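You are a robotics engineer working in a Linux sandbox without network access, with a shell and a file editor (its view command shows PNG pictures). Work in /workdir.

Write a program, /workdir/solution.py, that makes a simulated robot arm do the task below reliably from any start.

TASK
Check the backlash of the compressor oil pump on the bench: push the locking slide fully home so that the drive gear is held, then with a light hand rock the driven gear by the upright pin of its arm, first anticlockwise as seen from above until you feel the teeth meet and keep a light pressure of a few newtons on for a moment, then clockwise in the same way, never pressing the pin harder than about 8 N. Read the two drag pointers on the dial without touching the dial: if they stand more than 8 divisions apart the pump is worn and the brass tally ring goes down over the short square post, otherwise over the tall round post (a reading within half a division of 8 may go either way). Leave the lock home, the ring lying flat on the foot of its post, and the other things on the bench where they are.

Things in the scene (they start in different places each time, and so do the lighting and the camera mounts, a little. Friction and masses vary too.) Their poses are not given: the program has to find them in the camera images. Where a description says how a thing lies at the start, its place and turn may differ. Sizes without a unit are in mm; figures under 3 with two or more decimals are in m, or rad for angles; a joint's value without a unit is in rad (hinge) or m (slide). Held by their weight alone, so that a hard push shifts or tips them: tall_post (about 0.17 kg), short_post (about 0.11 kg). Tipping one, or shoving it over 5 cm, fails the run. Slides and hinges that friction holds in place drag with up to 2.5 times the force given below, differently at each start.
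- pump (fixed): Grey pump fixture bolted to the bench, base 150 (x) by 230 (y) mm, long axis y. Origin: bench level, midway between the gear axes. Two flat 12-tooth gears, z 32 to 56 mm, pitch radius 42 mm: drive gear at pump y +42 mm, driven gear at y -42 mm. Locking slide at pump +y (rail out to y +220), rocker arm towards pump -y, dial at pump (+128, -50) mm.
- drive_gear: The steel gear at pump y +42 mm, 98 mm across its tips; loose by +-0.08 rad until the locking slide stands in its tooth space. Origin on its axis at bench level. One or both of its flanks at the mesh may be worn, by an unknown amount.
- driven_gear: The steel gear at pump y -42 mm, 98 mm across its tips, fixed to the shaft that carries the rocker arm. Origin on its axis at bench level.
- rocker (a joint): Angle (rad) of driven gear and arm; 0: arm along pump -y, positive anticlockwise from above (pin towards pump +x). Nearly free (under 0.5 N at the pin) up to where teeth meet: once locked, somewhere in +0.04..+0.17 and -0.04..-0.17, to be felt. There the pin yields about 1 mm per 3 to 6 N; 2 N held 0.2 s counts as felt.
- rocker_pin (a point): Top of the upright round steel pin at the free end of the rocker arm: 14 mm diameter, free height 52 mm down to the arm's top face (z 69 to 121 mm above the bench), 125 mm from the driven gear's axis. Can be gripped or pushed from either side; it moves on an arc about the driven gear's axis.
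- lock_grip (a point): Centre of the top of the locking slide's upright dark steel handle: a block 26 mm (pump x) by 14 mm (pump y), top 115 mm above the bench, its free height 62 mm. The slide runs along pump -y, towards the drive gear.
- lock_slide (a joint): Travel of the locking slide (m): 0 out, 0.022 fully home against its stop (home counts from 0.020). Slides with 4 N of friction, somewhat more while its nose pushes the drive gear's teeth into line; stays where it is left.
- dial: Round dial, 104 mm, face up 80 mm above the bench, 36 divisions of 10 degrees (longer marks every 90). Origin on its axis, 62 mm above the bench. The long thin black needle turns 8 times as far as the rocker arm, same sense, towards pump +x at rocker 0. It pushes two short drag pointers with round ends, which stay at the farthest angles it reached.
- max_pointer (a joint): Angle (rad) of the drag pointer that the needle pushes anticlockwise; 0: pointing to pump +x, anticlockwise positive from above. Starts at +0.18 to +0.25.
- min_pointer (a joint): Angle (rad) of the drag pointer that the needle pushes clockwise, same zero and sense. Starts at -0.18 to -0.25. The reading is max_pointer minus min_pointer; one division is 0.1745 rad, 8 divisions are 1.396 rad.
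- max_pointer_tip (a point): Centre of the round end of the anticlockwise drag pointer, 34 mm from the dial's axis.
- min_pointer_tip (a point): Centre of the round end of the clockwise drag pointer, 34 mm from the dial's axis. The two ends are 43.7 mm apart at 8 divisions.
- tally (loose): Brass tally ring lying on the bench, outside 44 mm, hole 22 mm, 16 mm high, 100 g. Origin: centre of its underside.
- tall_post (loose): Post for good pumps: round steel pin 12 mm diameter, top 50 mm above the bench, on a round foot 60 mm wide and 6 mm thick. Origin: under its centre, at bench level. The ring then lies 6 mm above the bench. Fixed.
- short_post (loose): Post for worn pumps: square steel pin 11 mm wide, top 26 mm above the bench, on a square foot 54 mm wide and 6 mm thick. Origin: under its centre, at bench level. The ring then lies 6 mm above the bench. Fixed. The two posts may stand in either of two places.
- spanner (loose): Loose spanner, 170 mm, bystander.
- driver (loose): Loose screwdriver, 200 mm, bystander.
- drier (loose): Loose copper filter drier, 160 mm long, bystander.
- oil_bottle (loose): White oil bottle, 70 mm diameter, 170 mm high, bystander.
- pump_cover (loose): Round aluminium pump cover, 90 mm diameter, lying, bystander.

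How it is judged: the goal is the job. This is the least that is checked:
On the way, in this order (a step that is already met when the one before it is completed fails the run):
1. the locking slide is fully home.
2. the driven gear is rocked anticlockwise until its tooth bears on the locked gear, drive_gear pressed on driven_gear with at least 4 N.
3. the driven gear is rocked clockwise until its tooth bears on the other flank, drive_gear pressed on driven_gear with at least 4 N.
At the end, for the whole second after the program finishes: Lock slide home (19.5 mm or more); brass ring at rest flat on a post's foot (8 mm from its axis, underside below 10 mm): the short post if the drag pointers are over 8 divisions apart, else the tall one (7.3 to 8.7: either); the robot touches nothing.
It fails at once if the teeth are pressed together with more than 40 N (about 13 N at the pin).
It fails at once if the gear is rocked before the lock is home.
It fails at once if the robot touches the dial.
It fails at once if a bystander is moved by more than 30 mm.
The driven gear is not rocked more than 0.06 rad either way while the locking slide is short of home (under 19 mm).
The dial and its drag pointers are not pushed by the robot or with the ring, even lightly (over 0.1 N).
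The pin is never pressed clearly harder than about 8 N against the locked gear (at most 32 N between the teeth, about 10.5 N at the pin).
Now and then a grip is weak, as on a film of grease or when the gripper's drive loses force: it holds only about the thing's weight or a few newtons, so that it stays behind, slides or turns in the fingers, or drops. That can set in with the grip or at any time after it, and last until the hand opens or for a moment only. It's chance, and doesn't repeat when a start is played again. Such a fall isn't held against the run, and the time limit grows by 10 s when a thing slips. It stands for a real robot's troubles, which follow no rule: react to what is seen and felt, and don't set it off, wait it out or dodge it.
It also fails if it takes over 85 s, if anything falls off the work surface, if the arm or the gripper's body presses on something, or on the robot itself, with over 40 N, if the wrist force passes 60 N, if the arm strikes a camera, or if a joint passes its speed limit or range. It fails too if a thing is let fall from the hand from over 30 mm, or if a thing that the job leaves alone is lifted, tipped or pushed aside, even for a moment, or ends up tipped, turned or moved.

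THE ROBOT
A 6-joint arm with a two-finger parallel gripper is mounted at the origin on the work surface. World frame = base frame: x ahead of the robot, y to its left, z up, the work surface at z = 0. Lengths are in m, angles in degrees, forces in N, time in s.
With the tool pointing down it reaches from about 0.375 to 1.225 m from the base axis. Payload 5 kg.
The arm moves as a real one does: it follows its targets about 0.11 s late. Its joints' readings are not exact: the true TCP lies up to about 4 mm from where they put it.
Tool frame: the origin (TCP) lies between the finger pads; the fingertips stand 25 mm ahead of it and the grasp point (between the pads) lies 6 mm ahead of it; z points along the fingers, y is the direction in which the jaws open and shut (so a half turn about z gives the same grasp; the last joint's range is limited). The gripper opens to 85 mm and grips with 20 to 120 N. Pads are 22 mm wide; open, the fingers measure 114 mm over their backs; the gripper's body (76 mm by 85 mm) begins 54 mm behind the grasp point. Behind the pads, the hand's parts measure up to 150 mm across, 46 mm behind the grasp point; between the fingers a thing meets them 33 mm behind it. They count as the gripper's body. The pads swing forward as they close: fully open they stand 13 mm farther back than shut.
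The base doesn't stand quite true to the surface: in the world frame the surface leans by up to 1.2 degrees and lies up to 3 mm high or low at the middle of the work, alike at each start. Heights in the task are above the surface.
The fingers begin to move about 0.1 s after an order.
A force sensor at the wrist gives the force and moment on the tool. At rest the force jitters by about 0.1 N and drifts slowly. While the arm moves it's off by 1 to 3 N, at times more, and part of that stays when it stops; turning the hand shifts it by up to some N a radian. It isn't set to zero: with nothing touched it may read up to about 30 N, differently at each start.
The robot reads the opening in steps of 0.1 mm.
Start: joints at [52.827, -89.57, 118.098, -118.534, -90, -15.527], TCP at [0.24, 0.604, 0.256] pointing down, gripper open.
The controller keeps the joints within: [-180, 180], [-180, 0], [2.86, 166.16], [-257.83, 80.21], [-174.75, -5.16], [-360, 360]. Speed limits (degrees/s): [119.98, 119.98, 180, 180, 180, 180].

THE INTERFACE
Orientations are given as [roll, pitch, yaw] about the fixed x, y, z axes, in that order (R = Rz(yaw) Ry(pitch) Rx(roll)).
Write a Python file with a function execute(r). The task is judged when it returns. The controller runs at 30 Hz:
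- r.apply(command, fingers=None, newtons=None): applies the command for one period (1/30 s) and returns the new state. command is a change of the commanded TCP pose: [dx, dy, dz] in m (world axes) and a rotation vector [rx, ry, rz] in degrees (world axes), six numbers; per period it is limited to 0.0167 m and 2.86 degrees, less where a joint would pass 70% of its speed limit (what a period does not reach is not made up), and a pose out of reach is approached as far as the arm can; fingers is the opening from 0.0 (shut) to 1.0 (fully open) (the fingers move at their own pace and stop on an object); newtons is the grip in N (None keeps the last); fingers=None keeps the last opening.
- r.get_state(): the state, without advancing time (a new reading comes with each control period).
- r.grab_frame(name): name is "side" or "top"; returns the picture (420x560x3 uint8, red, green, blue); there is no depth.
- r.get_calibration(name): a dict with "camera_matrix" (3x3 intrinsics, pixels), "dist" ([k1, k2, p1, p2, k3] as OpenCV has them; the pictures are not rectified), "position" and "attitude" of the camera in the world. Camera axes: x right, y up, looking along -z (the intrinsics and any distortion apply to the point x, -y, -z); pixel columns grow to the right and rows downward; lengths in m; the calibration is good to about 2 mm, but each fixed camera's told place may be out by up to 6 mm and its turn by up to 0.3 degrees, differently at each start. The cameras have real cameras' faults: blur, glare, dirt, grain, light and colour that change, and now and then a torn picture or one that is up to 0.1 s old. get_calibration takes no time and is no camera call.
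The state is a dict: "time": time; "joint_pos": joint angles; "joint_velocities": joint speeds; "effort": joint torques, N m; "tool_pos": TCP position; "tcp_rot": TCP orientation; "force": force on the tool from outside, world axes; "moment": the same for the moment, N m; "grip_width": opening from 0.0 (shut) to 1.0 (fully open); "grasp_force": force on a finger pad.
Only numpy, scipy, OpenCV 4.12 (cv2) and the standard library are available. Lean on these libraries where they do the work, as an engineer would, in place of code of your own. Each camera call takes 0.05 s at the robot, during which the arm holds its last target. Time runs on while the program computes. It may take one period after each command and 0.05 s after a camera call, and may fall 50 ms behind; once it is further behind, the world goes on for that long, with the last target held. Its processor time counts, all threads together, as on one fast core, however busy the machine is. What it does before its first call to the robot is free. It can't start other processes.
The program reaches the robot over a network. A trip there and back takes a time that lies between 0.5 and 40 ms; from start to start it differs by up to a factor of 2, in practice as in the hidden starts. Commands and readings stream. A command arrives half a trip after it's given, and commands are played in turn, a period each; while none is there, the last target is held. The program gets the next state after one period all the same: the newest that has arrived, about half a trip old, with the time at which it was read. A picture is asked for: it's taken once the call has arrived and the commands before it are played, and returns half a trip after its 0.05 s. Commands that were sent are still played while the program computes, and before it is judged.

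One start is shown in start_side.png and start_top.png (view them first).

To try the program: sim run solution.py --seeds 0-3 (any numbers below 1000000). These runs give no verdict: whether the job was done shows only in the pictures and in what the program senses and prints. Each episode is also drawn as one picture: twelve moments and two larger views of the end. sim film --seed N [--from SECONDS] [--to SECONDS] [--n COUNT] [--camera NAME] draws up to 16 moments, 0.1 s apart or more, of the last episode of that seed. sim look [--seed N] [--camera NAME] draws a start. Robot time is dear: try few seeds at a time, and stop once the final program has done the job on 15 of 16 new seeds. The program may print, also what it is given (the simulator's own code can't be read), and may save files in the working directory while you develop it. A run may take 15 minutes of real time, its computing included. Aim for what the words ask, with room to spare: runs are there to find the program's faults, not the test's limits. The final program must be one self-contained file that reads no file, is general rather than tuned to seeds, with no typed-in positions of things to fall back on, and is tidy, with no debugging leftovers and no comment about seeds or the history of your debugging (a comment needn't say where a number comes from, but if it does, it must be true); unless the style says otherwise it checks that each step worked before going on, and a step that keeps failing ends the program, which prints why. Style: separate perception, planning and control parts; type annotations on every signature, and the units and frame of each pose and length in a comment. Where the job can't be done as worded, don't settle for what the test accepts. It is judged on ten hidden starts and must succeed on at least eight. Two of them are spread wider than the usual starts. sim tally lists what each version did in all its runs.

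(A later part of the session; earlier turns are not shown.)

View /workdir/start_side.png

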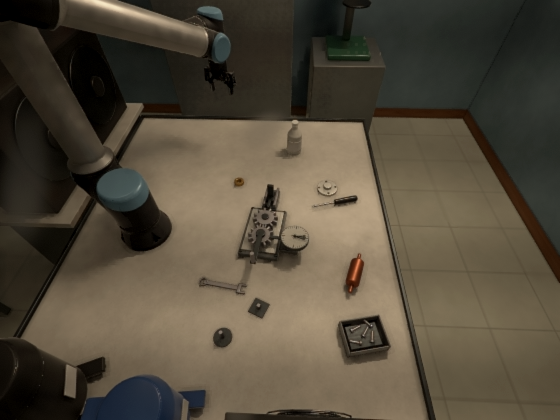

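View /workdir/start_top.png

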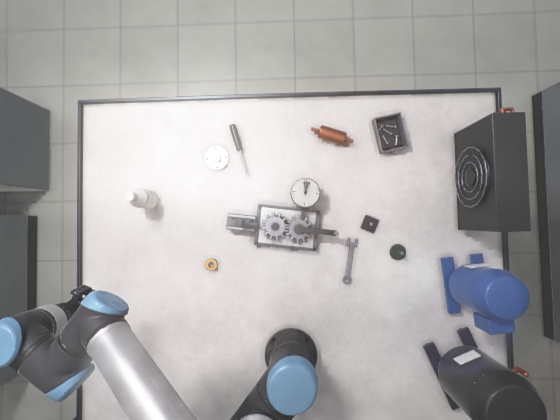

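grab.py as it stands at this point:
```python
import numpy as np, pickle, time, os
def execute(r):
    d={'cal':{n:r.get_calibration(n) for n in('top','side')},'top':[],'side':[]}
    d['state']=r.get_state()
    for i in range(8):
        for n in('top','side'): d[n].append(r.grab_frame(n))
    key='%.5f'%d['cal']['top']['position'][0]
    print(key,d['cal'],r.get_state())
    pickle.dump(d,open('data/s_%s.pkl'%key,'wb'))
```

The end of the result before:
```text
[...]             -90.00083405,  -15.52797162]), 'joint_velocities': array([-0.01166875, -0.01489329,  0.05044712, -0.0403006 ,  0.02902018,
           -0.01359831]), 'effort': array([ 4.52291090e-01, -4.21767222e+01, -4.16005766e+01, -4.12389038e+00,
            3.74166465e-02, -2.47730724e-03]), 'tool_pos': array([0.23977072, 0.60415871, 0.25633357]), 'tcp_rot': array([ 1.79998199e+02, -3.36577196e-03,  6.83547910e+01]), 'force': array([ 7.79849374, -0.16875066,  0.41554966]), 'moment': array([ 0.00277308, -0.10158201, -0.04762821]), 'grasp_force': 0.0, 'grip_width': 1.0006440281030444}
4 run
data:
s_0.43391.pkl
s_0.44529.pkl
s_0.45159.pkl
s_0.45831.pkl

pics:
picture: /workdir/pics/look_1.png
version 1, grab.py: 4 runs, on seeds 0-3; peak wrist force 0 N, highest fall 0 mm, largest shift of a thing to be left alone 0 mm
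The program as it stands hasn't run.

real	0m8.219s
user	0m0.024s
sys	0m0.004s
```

```bash
cd /workdir; sim run grab.py --seeds 4-11 | grep -E "^seed|^    0\.[0-9]{5} " | cut -c1-20; cat > v.py <<'E'
import pickle,glob,numpy as np,cv2,os
fs=sorted(glob.glob('data/s_*.pkl'),key=os.path.getmtime)
for n in('top','side'):
    ims=[np.mean(pickle.load(open(f,'rb'))[n],0).astype('uint8')[:,:,::-1] for f in fs]
    ims=[cv2.resize(i[90:340,120:460] if n=='top' else i[120:370,90:430],None,fx=1.5,fy=1.5,interpolation=cv2.INTER_CUBIC) for i in ims]
    for i,f in zip(ims,fs): cv2.putText(i,f[7:14],(5,20),0,.6,(0,0,255))
    cv2.imwrite(f'pics/all_{n}.png',np.vstack([np.hstack(ims[i:i+4]) for i in(0,4,8)]))
d=pickle.load(open('data/s_0.45159.pkl','rb'))
a=np.mean(d['top'],0).astype('uint8')[:,:,::-1];b=np.mean(d['side'],0).astype('uint8')[:,:,::-1]
cv2.imwrite('pics/z.png',cv2.resize(a[160:290,190:420],None,fx=7,fy=7,interpolation=cv2.INTER_CUBIC))
cv2.imwrite('pics/z2.png',cv2.resize(b[160:360,180:340],None,fx=7,fy=7,interpolation=cv2.INTER_CUBIC))
E
python3 v.py
```

View /workdir/pics/all_top.png

View /workdir/pics/all_side.png

View /workdir/pics/z.png

View /workdir/pics/z2.png

View /workdir/pics/look_1.png

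```text
seed 4: ran (2.27 s)
    0.43493 {'top': 
seed 5: ran (2.41 s)
    0.44394 {'top': 
seed 6: ran (2.28 s)
    0.47108 {'top': 
seed 7: ran (2.36 s)
    0.43084 {'top': 
seed 8: ran (2.38 s)
    0.46589 {'top': 
seed 9: ran (2.34 s)
    0.44423 {'top': 
seed 10: ran (2.39 s
    0.47062 {'top': 
seed 11: ran (2.41 s
    0.44078 {'top':
```

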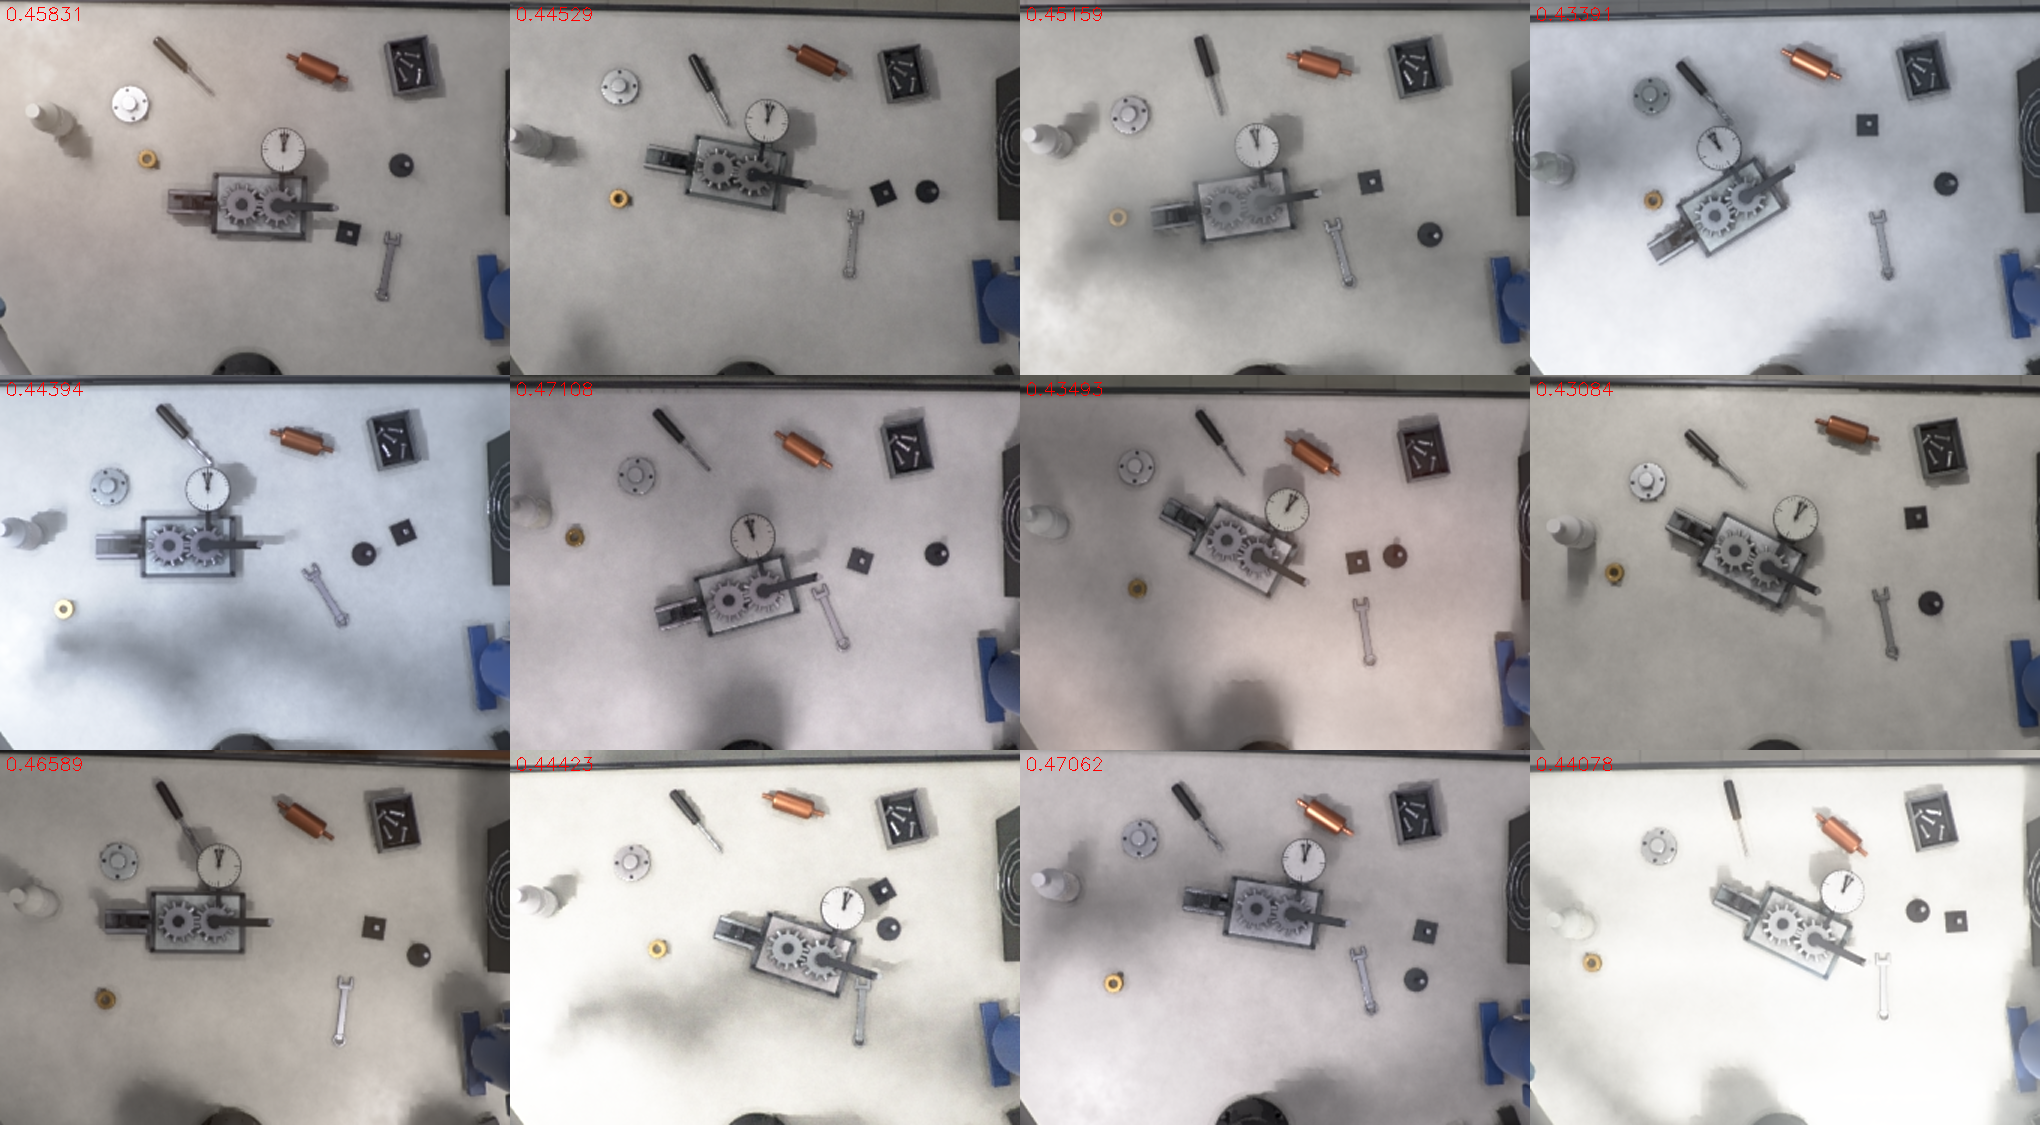

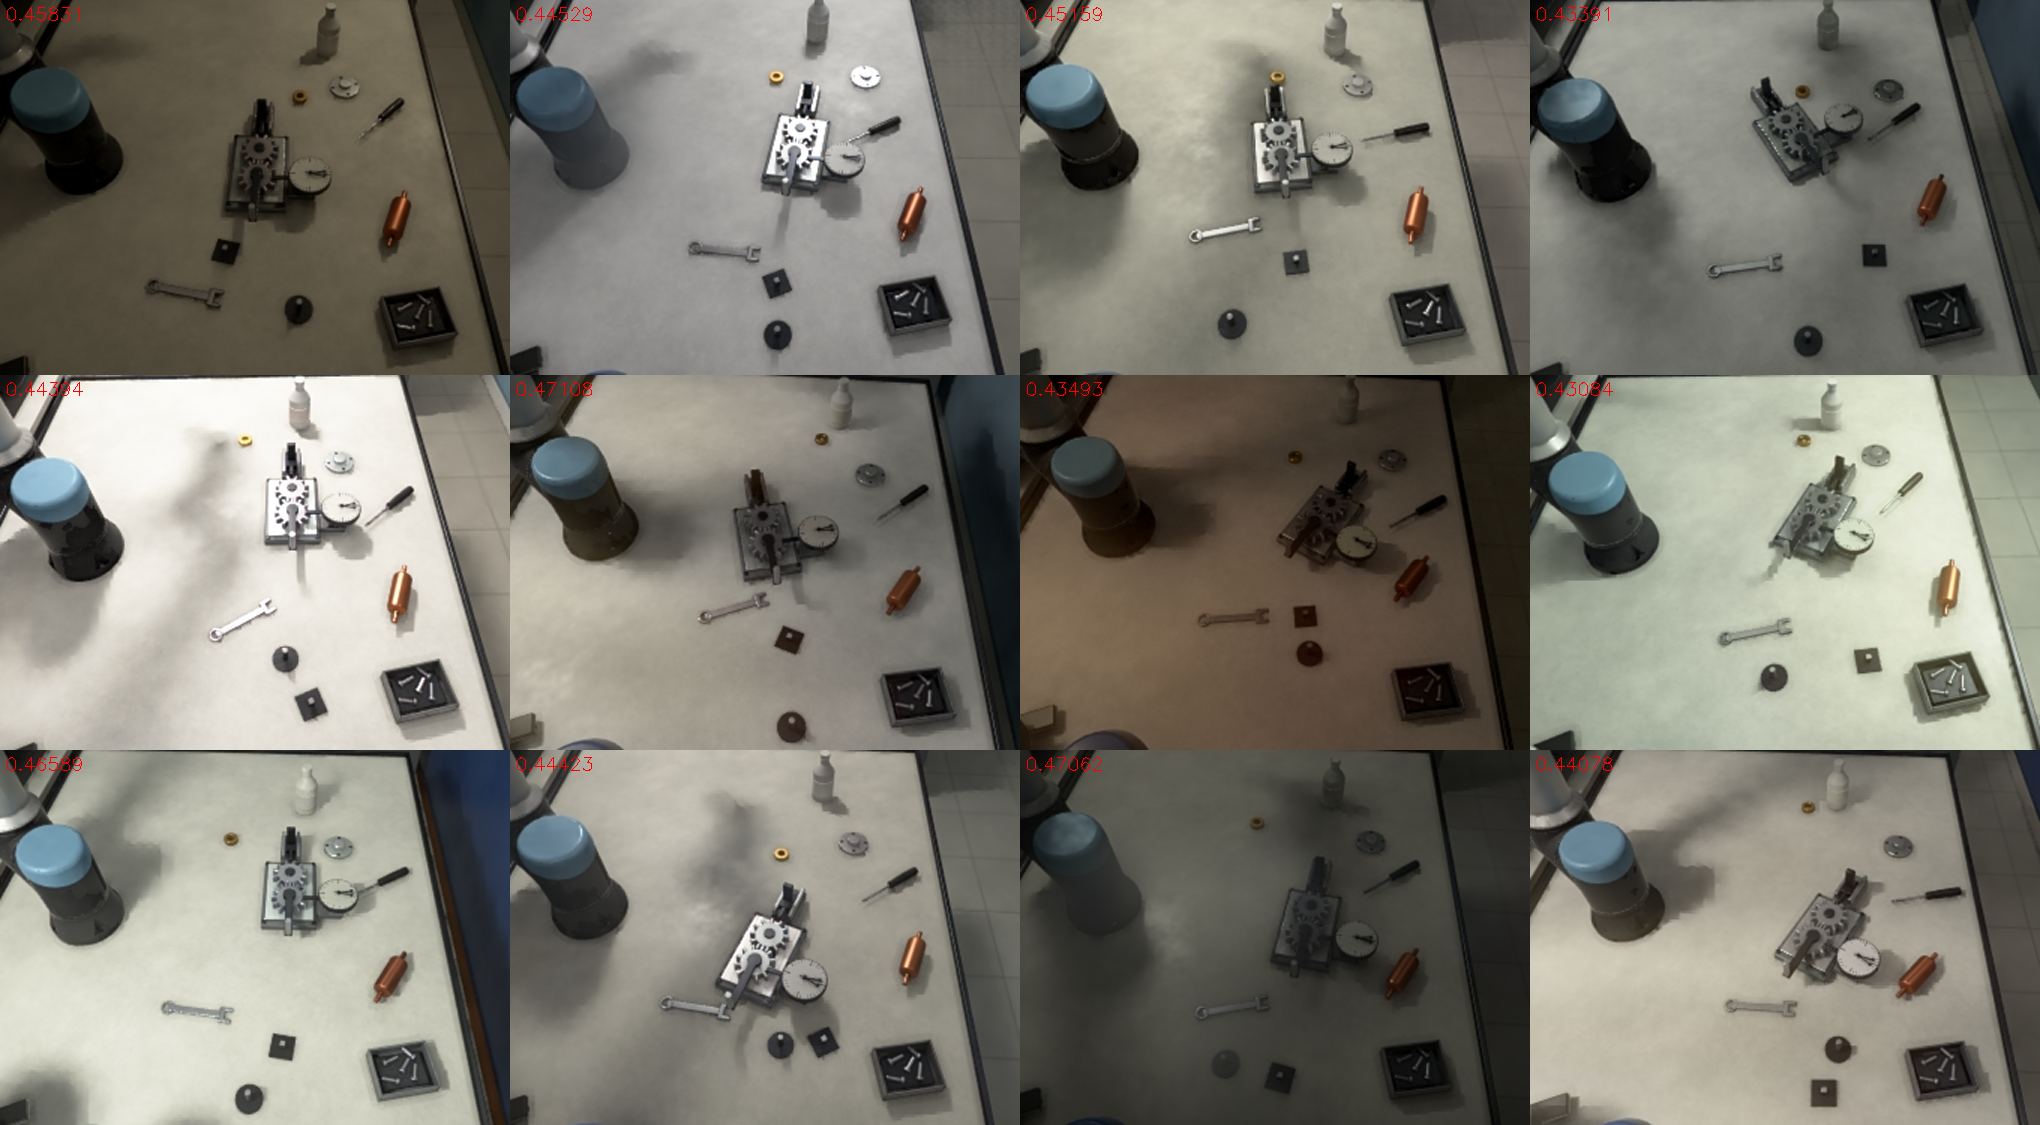

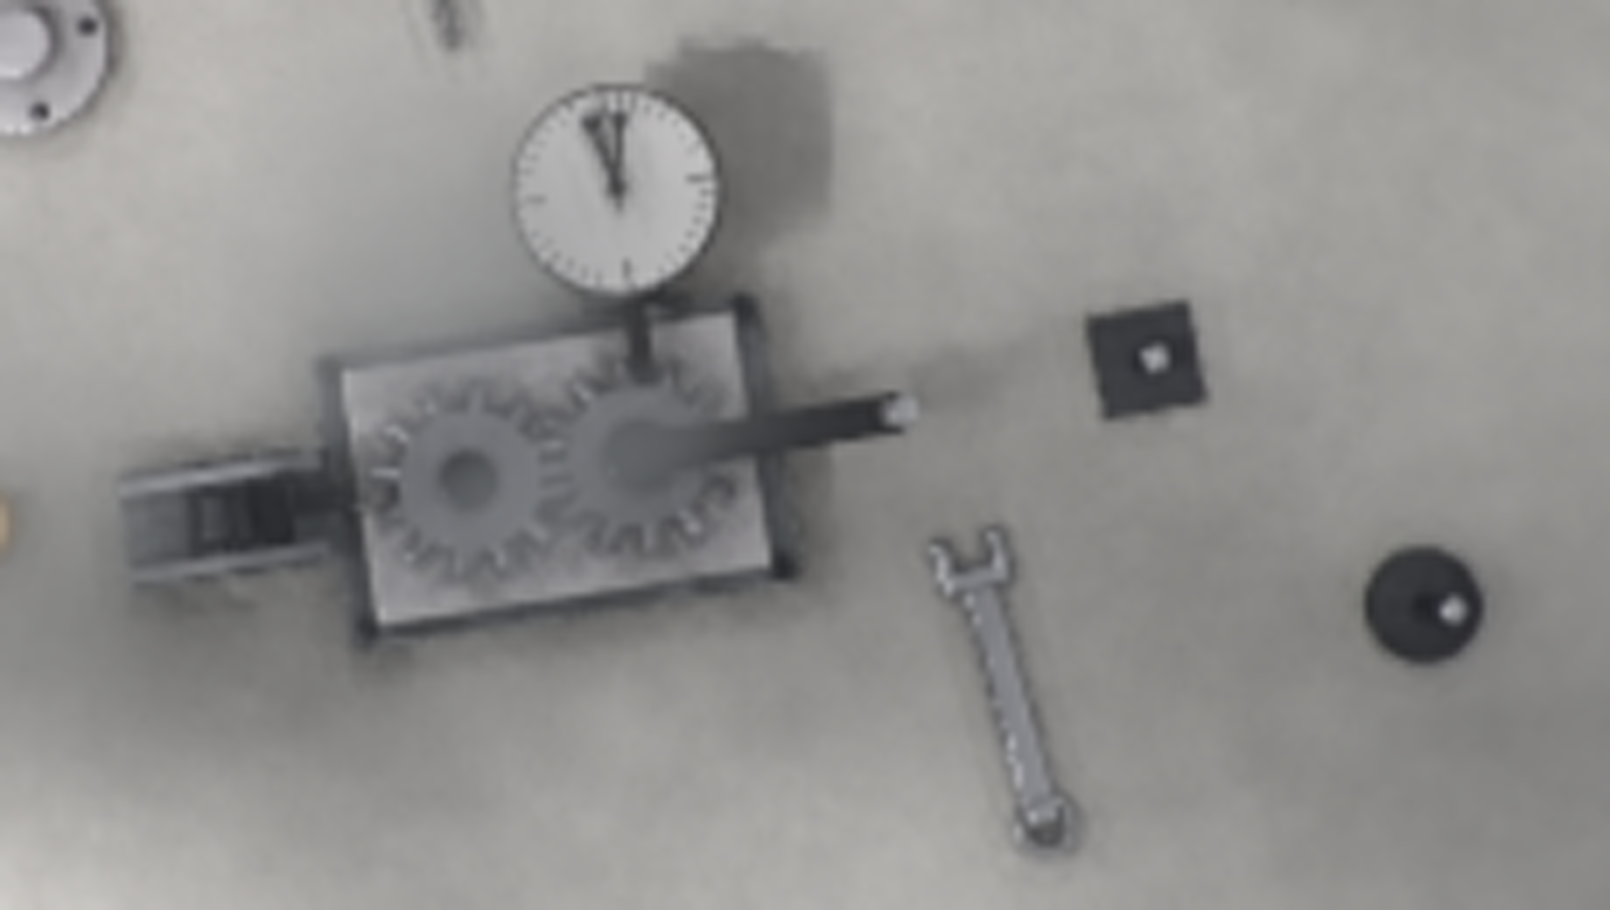

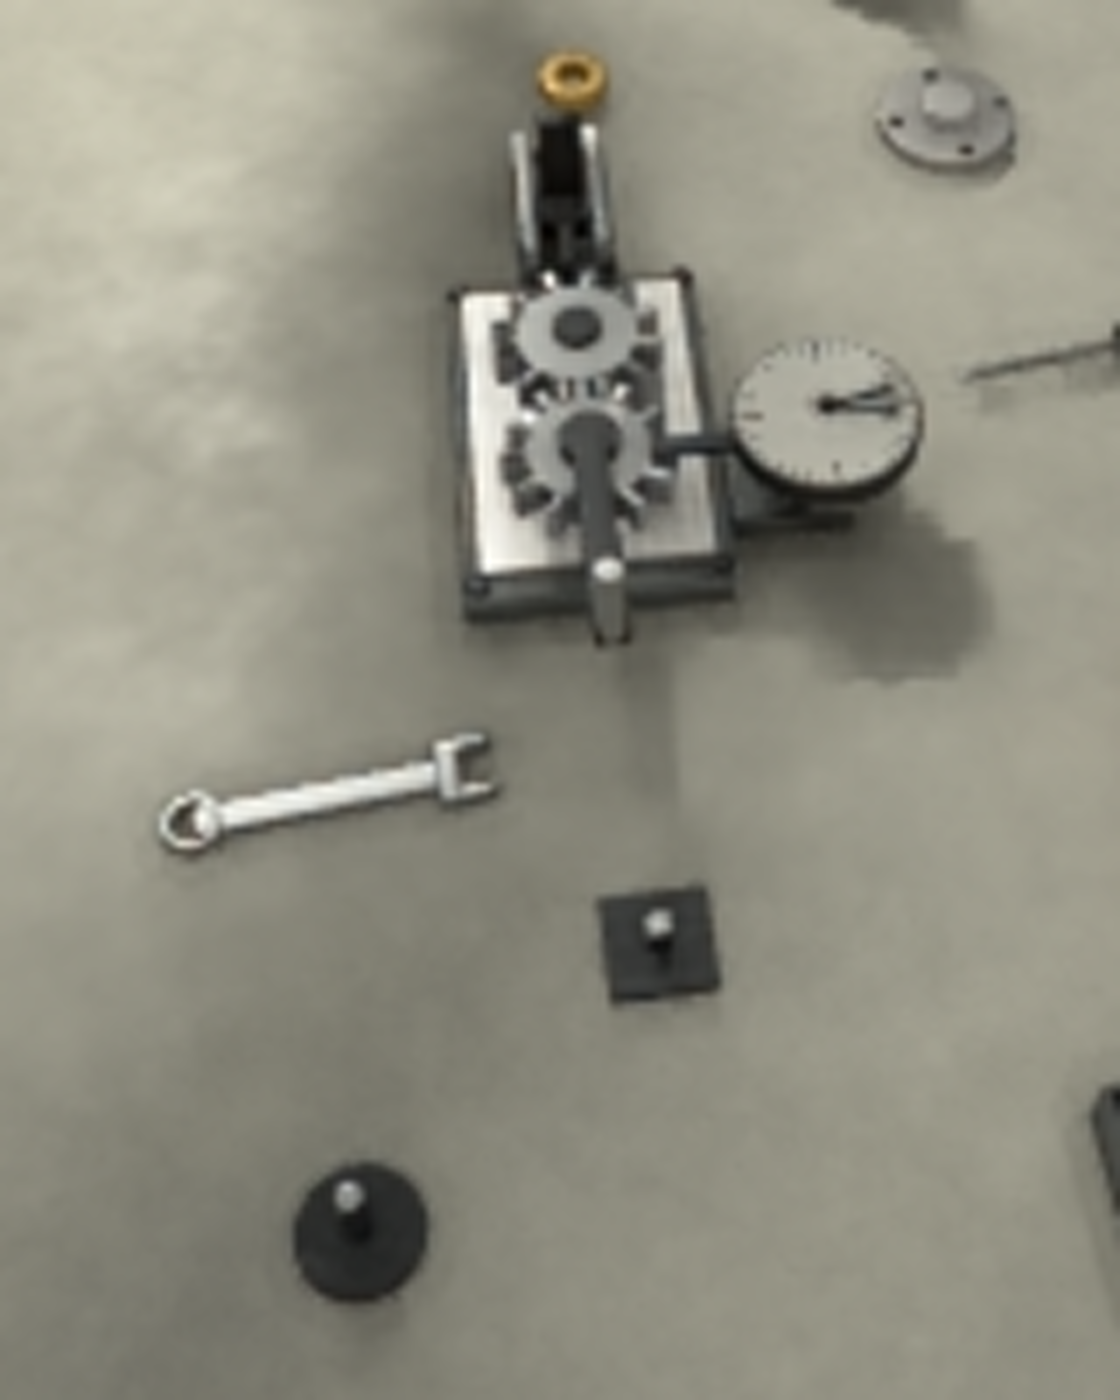

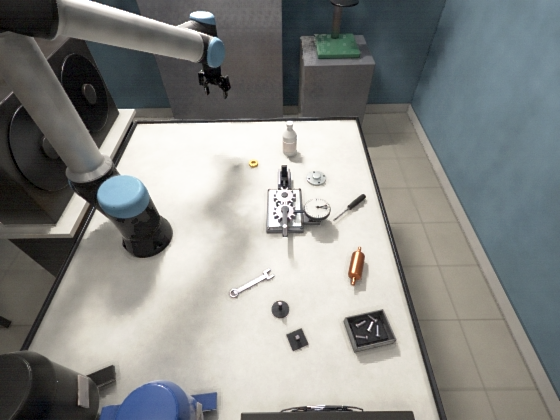

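```bash
cd /workdir; cat > m.py <<'E'
import pickle,glob,numpy as np,cv2,os
from scipy.spatial.transform import Rotation as Ro
from scipy.optimize import minimize
def proj(c,P):
    R=Ro.from_euler('xyz',c['attitude'],degrees=True).as_matrix()
    q=(P-c['position'])@R*[1,-1,-1];x=q[...,0]/q[...,2];y=q[...,1]/q[...,2]
    k1,k2,p1,p2,k3=c['dist'];r=x*x+y*y;f=1+r*(k1+r*(k2+r*k3));K=c['camera_matrix']
    return np.stack([K[0,0]*(x*f+2*p1*x*y+p2*(r+2*x*x))+K[0,2],K[1,1]*(y*f+p1*(r+2*y*y)+2*p2*x*y)+K[1,2]],-1).astype('f4')
def rect(c,im,pose,xs,ys,z):
    X,Y=np.meshgrid(xs,ys,indexing='ij');co,s=np.cos(pose[2]),np.sin(pose[2])
    return cv2.remap(im,proj(c,np.stack([pose[0]+co*X-s*Y,pose[1]+s*X+co*Y,X*0+z],-1)),None,cv2.INTER_CUBIC)
out={}
for f in sorted(glob.glob('data/s_*.pkl')):
  d=pickle.load(open(f,'rb'))
  for n in('top','side'):
    c=d['cal'][n];im=np.log(np.mean(d[n],(0,3))+5).astype('f4')
    xs=np.arange(.3,.95,.003);ys=np.arange(-.45,.45,.003)
    a=rect(c,im,(0,0,0),xs,ys,.03);a-=cv2.GaussianBlur(a,None,6)
    best=(-1,)
    g=np.arange(-50,51)*.003;X,Y=np.meshgrid(g,g,indexing='ij')
    for t in np.radians(np.arange(-50,51,2)):
        u=np.cos(t)*X+np.sin(t)*Y;v=-np.sin(t)*X+np.cos(t)*Y
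        e=np.maximum(abs(u)-.075,abs(v)-.115);T=-np.exp(-((e+.005)/.006)**2).astype('f4')
        m=cv2.matchTemplate(a,T,cv2.TM_CCOEFF_NORMED);i,j=np.unravel_index(m.argmax(),m.shape)
        best=max(best,(m.max(),xs[i+50],ys[j+50],t))
    e=np.maximum(abs(X)-.075,abs(Y)-.115);T=np.exp(-((e+.005)/.005)**2)-.5*np.exp(-((e+.005)/.01)**2)
    p=minimize(lambda p:(rect(c,im,p,g,g,.03)*T).sum(),best[1:],method='Nelder-Mead',options=dict(initial_simplex=np.array(best[1:])+np.vstack([np.zeros(3),np.diag([.002,.002,.02])]))).x
    print(f,n,best[0],p.round(4))
    for z in(.03,.08):
        b=rect(c,im,p,np.arange(.2,-.1,-.0004),np.arange(.26,-.22,-.0004),z);out.setdefault((n,z),[]).append(np.exp(b-np.median(b)))
for n in('top','side'):
    ims=[]
    for z in(.03,.08):
        b=cv2.cvtColor(np.clip(np.mean(out[n,z],0)*200,0,255).astype('u1'),8)
        for y in range(-220,261,20):
            u=int((260-y)/.4);cv2.putText(b,str(y),(u-12,12),0,.4,(0,0,255))
            for x in range(-100,201,20):
                v=int((200-x)/.4);cv2.circle(b,(u,v),1,(0,0,255),-1);cv2.putText(b,str(x),(0,v+4),0,.4,(0,0,255))
        ims.append(b)
    cv2.imwrite(f'pics/avg_{n}.png',np.vstack(ims))
E
python3 m.py
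```

View /workdir/pics/avg_top.png

View /workdir/pics/avg_side.png

```text
data/s_0.43084.pkl top 0.42118546 [ 0.5161  0.0674 -0.4389]
data/s_0.43084.pkl side 0.28286582 [ 0.5016  0.2614 -0.2539]
data/s_0.43391.pkl top 0.48565236 [0.4693 0.1032 0.5374]
data/s_0.43391.pkl side 0.30125025 [ 0.7845  0.0724 -0.9134]
data/s_0.43493.pkl top 0.425684 [ 0.5495  0.064  -0.4791]
data/s_0.43493.pkl side 0.2870833 [0.7841 0.2239 0.8535]
data/s_0.44078.pkl top 0.41962638 [ 0.5234 -0.0439 -0.4598]
data/s_0.44078.pkl side 0.26810813 [0.7923 0.193  0.198 ]
data/s_0.44394.pkl top 0.45685104 [ 0.5425  0.1211 -0.0016]
data/s_0.44394.pkl side 0.29349056 [0.7856 0.2394 0.8064]
data/s_0.44423.pkl top 0.48477694 [ 0.476  -0.1233 -0.3455]
data/s_0.44423.pkl side 0.33759445 [ 0.7661  0.1784 -0.9361]
data/s_0.44529.pkl top 0.35932866 [ 0.5519  0.0297 -0.1662]
data/s_0.44529.pkl side 0.2504924 [0.5061 0.2522 0.0909]
data/s_0.45159.pkl top 0.49776503 [0.4748 0.0338 0.1485]
data/s_0.45159.pkl side 0.3191821 [0.7741 0.2096 0.2316]
data/s_0.45831.pkl top 0.45674765 [ 0.4515 -0.0235 -0.037 ]
data/s_0.45831.pkl side 0.34126797 [ 0.7269  0.1854 -0.7577]
data/s_0.46589.pkl top 0.4917439 [0.5429 0.0953 0.0172]
data/s_0.46589.pkl side 0.38868448 [0.5419 0.0731 0.0204]
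data/s_0.47062.pkl top 0.5032774 [ 0.5488 -0.0358 -0.1223]
data/s_0.47062.pkl side 0.3562802 [ 0.5462 -0.0382 -0.1242]
data/s_0.47108.pkl top 0.3254928 [ 0.7519  0.2026 -0.8691]
data/s_0.47108.pkl side 0.3412039 [ 0.7601  0.1966 -0.8659]
```

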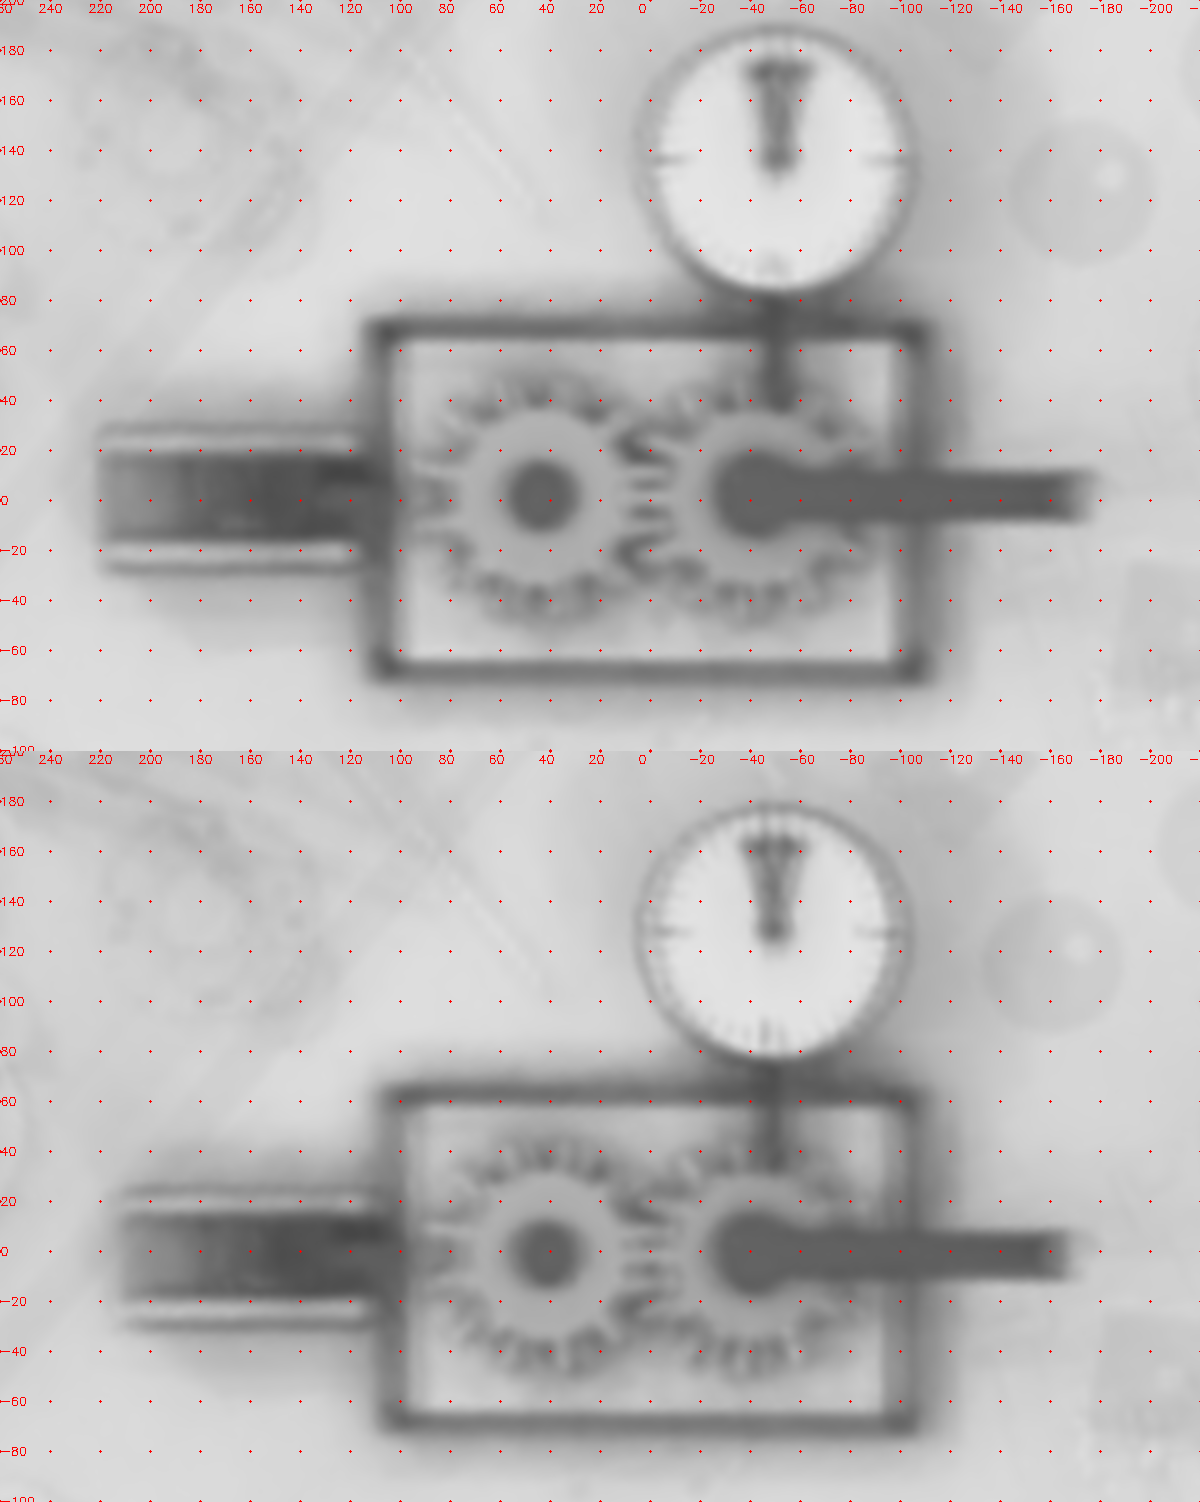

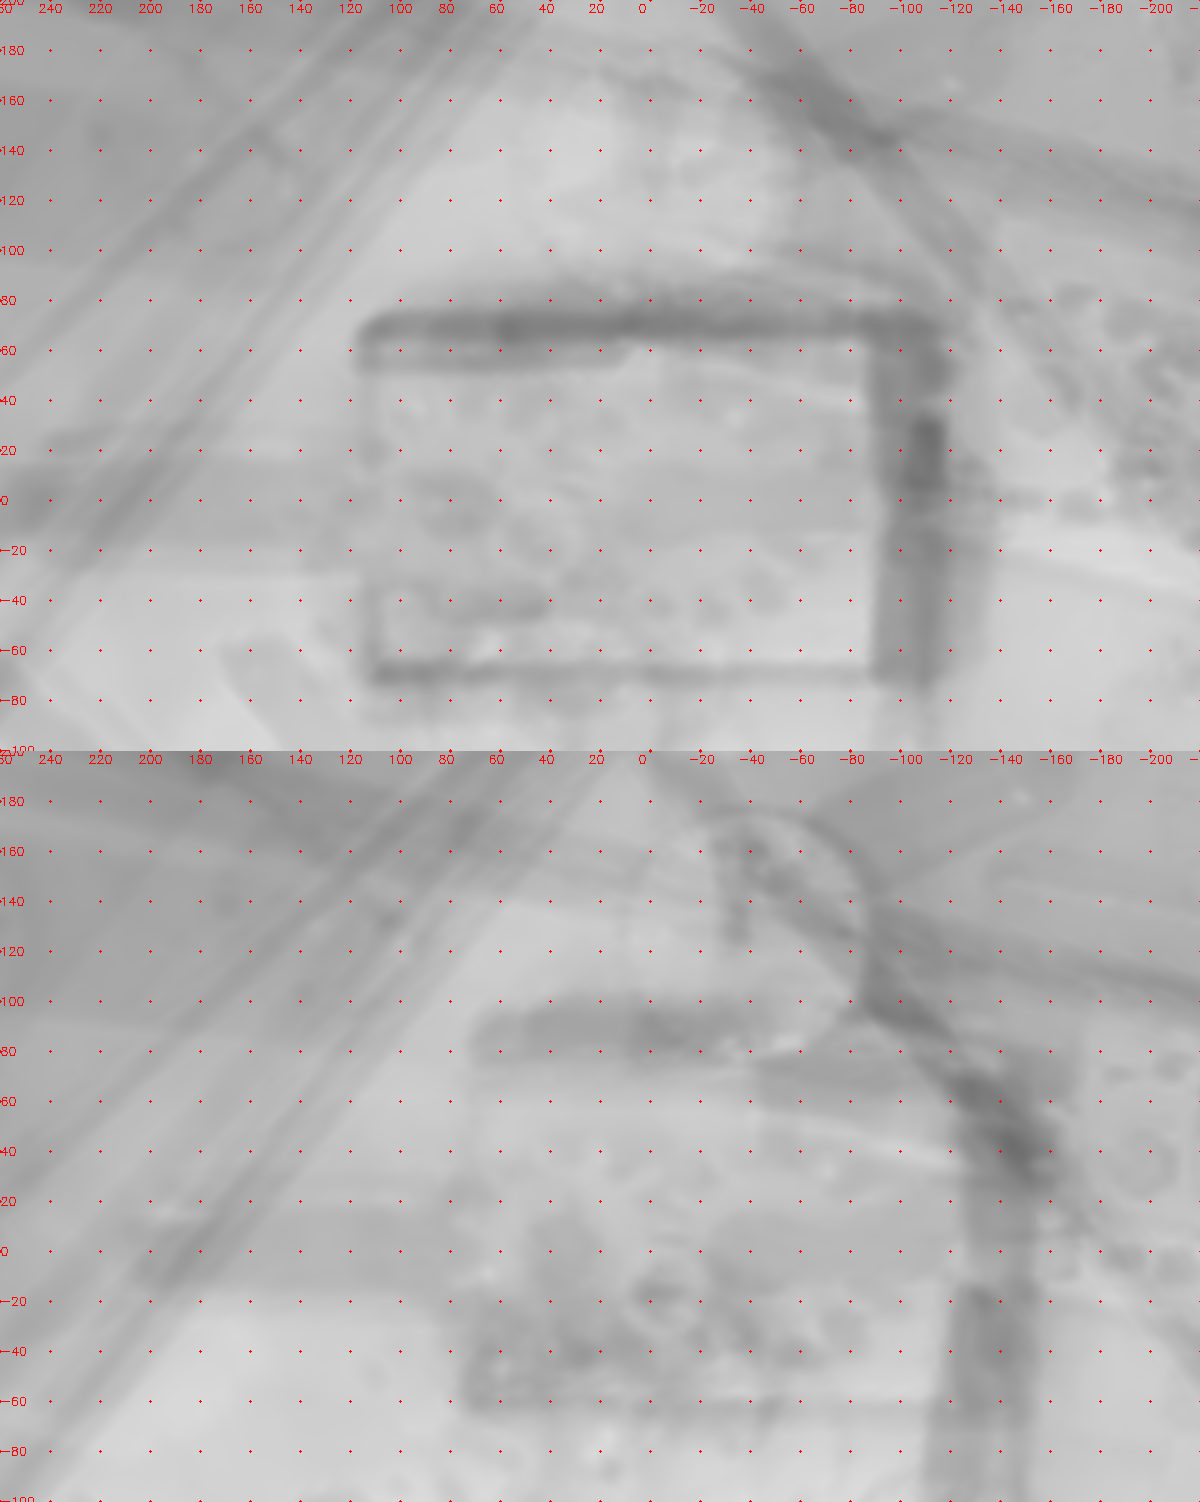

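```bash
cd /workdir; python3 - <<'E'
s=open('m.py').read()
s=s.replace("np.arange(.3,.95,.003)","np.arange(.22,.8,.003)")
s=s.replace("    e=np.maximum(abs(X)-.075,abs(Y)-.115);T=np.exp(-((e+.005)/.005)**2)-.5*np.exp(-((e+.005)/.01)**2)","    if n=='side': best=(0,*p)\n    e=np.maximum(abs(X)-.064,abs(Y)-.099);T=e*np.exp(-(e/.005)**2)")
s=s.replace("for z in(.03,.08)","for z in(.03,.056,.08,.115)").replace("np.vstack(ims)","np.vstack([np.hstack(ims[:2]),np.hstack(ims[2:])])")
open('m.py','w').write(s)
E
python3 m.py
```

View /workdir/pics/avg_side.png

```text
data/s_0.43084.pkl top 0.42067888 [ 0.5157  0.0656 -0.4388]
data/s_0.43084.pkl side 0 [ 0.5158  0.0664 -0.4428]
data/s_0.43391.pkl top 0.4844282 [0.4669 0.1071 0.5356]
data/s_0.43391.pkl side 0 [0.4713 0.089  0.5313]
data/s_0.43493.pkl top 0.4245395 [ 0.5471  0.06   -0.4808]
data/s_0.43493.pkl side 0 [ 0.5483  0.0539 -0.4741]
data/s_0.44078.pkl top 0.42455465 [ 0.5212 -0.0475 -0.4596]
data/s_0.44078.pkl side 0 [ 0.5284 -0.048  -0.4565]
data/s_0.44394.pkl top 0.44677645 [ 0.5425  0.1254 -0.0061]
data/s_0.44394.pkl side 0 [0.5415 0.1236 0.0055]
data/s_0.44423.pkl top 0.4810324 [ 0.4768 -0.1199 -0.3415]
data/s_0.44423.pkl side 0 [ 0.4666 -0.1203 -0.3352]
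data/s_0.44529.pkl top 0.35548416 [ 0.5529  0.0345 -0.1649]
data/s_0.44529.pkl side 0 [ 0.5534  0.0362 -0.1637]
data/s_0.45159.pkl top 0.4954314 [0.4738 0.0367 0.1448]
data/s_0.45159.pkl side 0 [0.4671 0.0321 0.1477]
data/s_0.45831.pkl top 0.46416214 [ 0.4526 -0.0221 -0.0131]
data/s_0.45831.pkl side 0 [ 0.4567 -0.0232 -0.0132]
data/s_0.46589.pkl top 0.49197334 [0.543  0.0919 0.0145]
data/s_0.46589.pkl side 0 [0.5415 0.083  0.0165]
data/s_0.47062.pkl top 0.4960283 [ 0.5485 -0.036  -0.1296]
data/s_0.47062.pkl side 0 [ 0.5466 -0.0292 -0.1281]
data/s_0.47108.pkl top 0.48697203 [0.4382 0.0034 0.2775]
data/s_0.47108.pkl side 0 [0.444  0.0054 0.2721]
```

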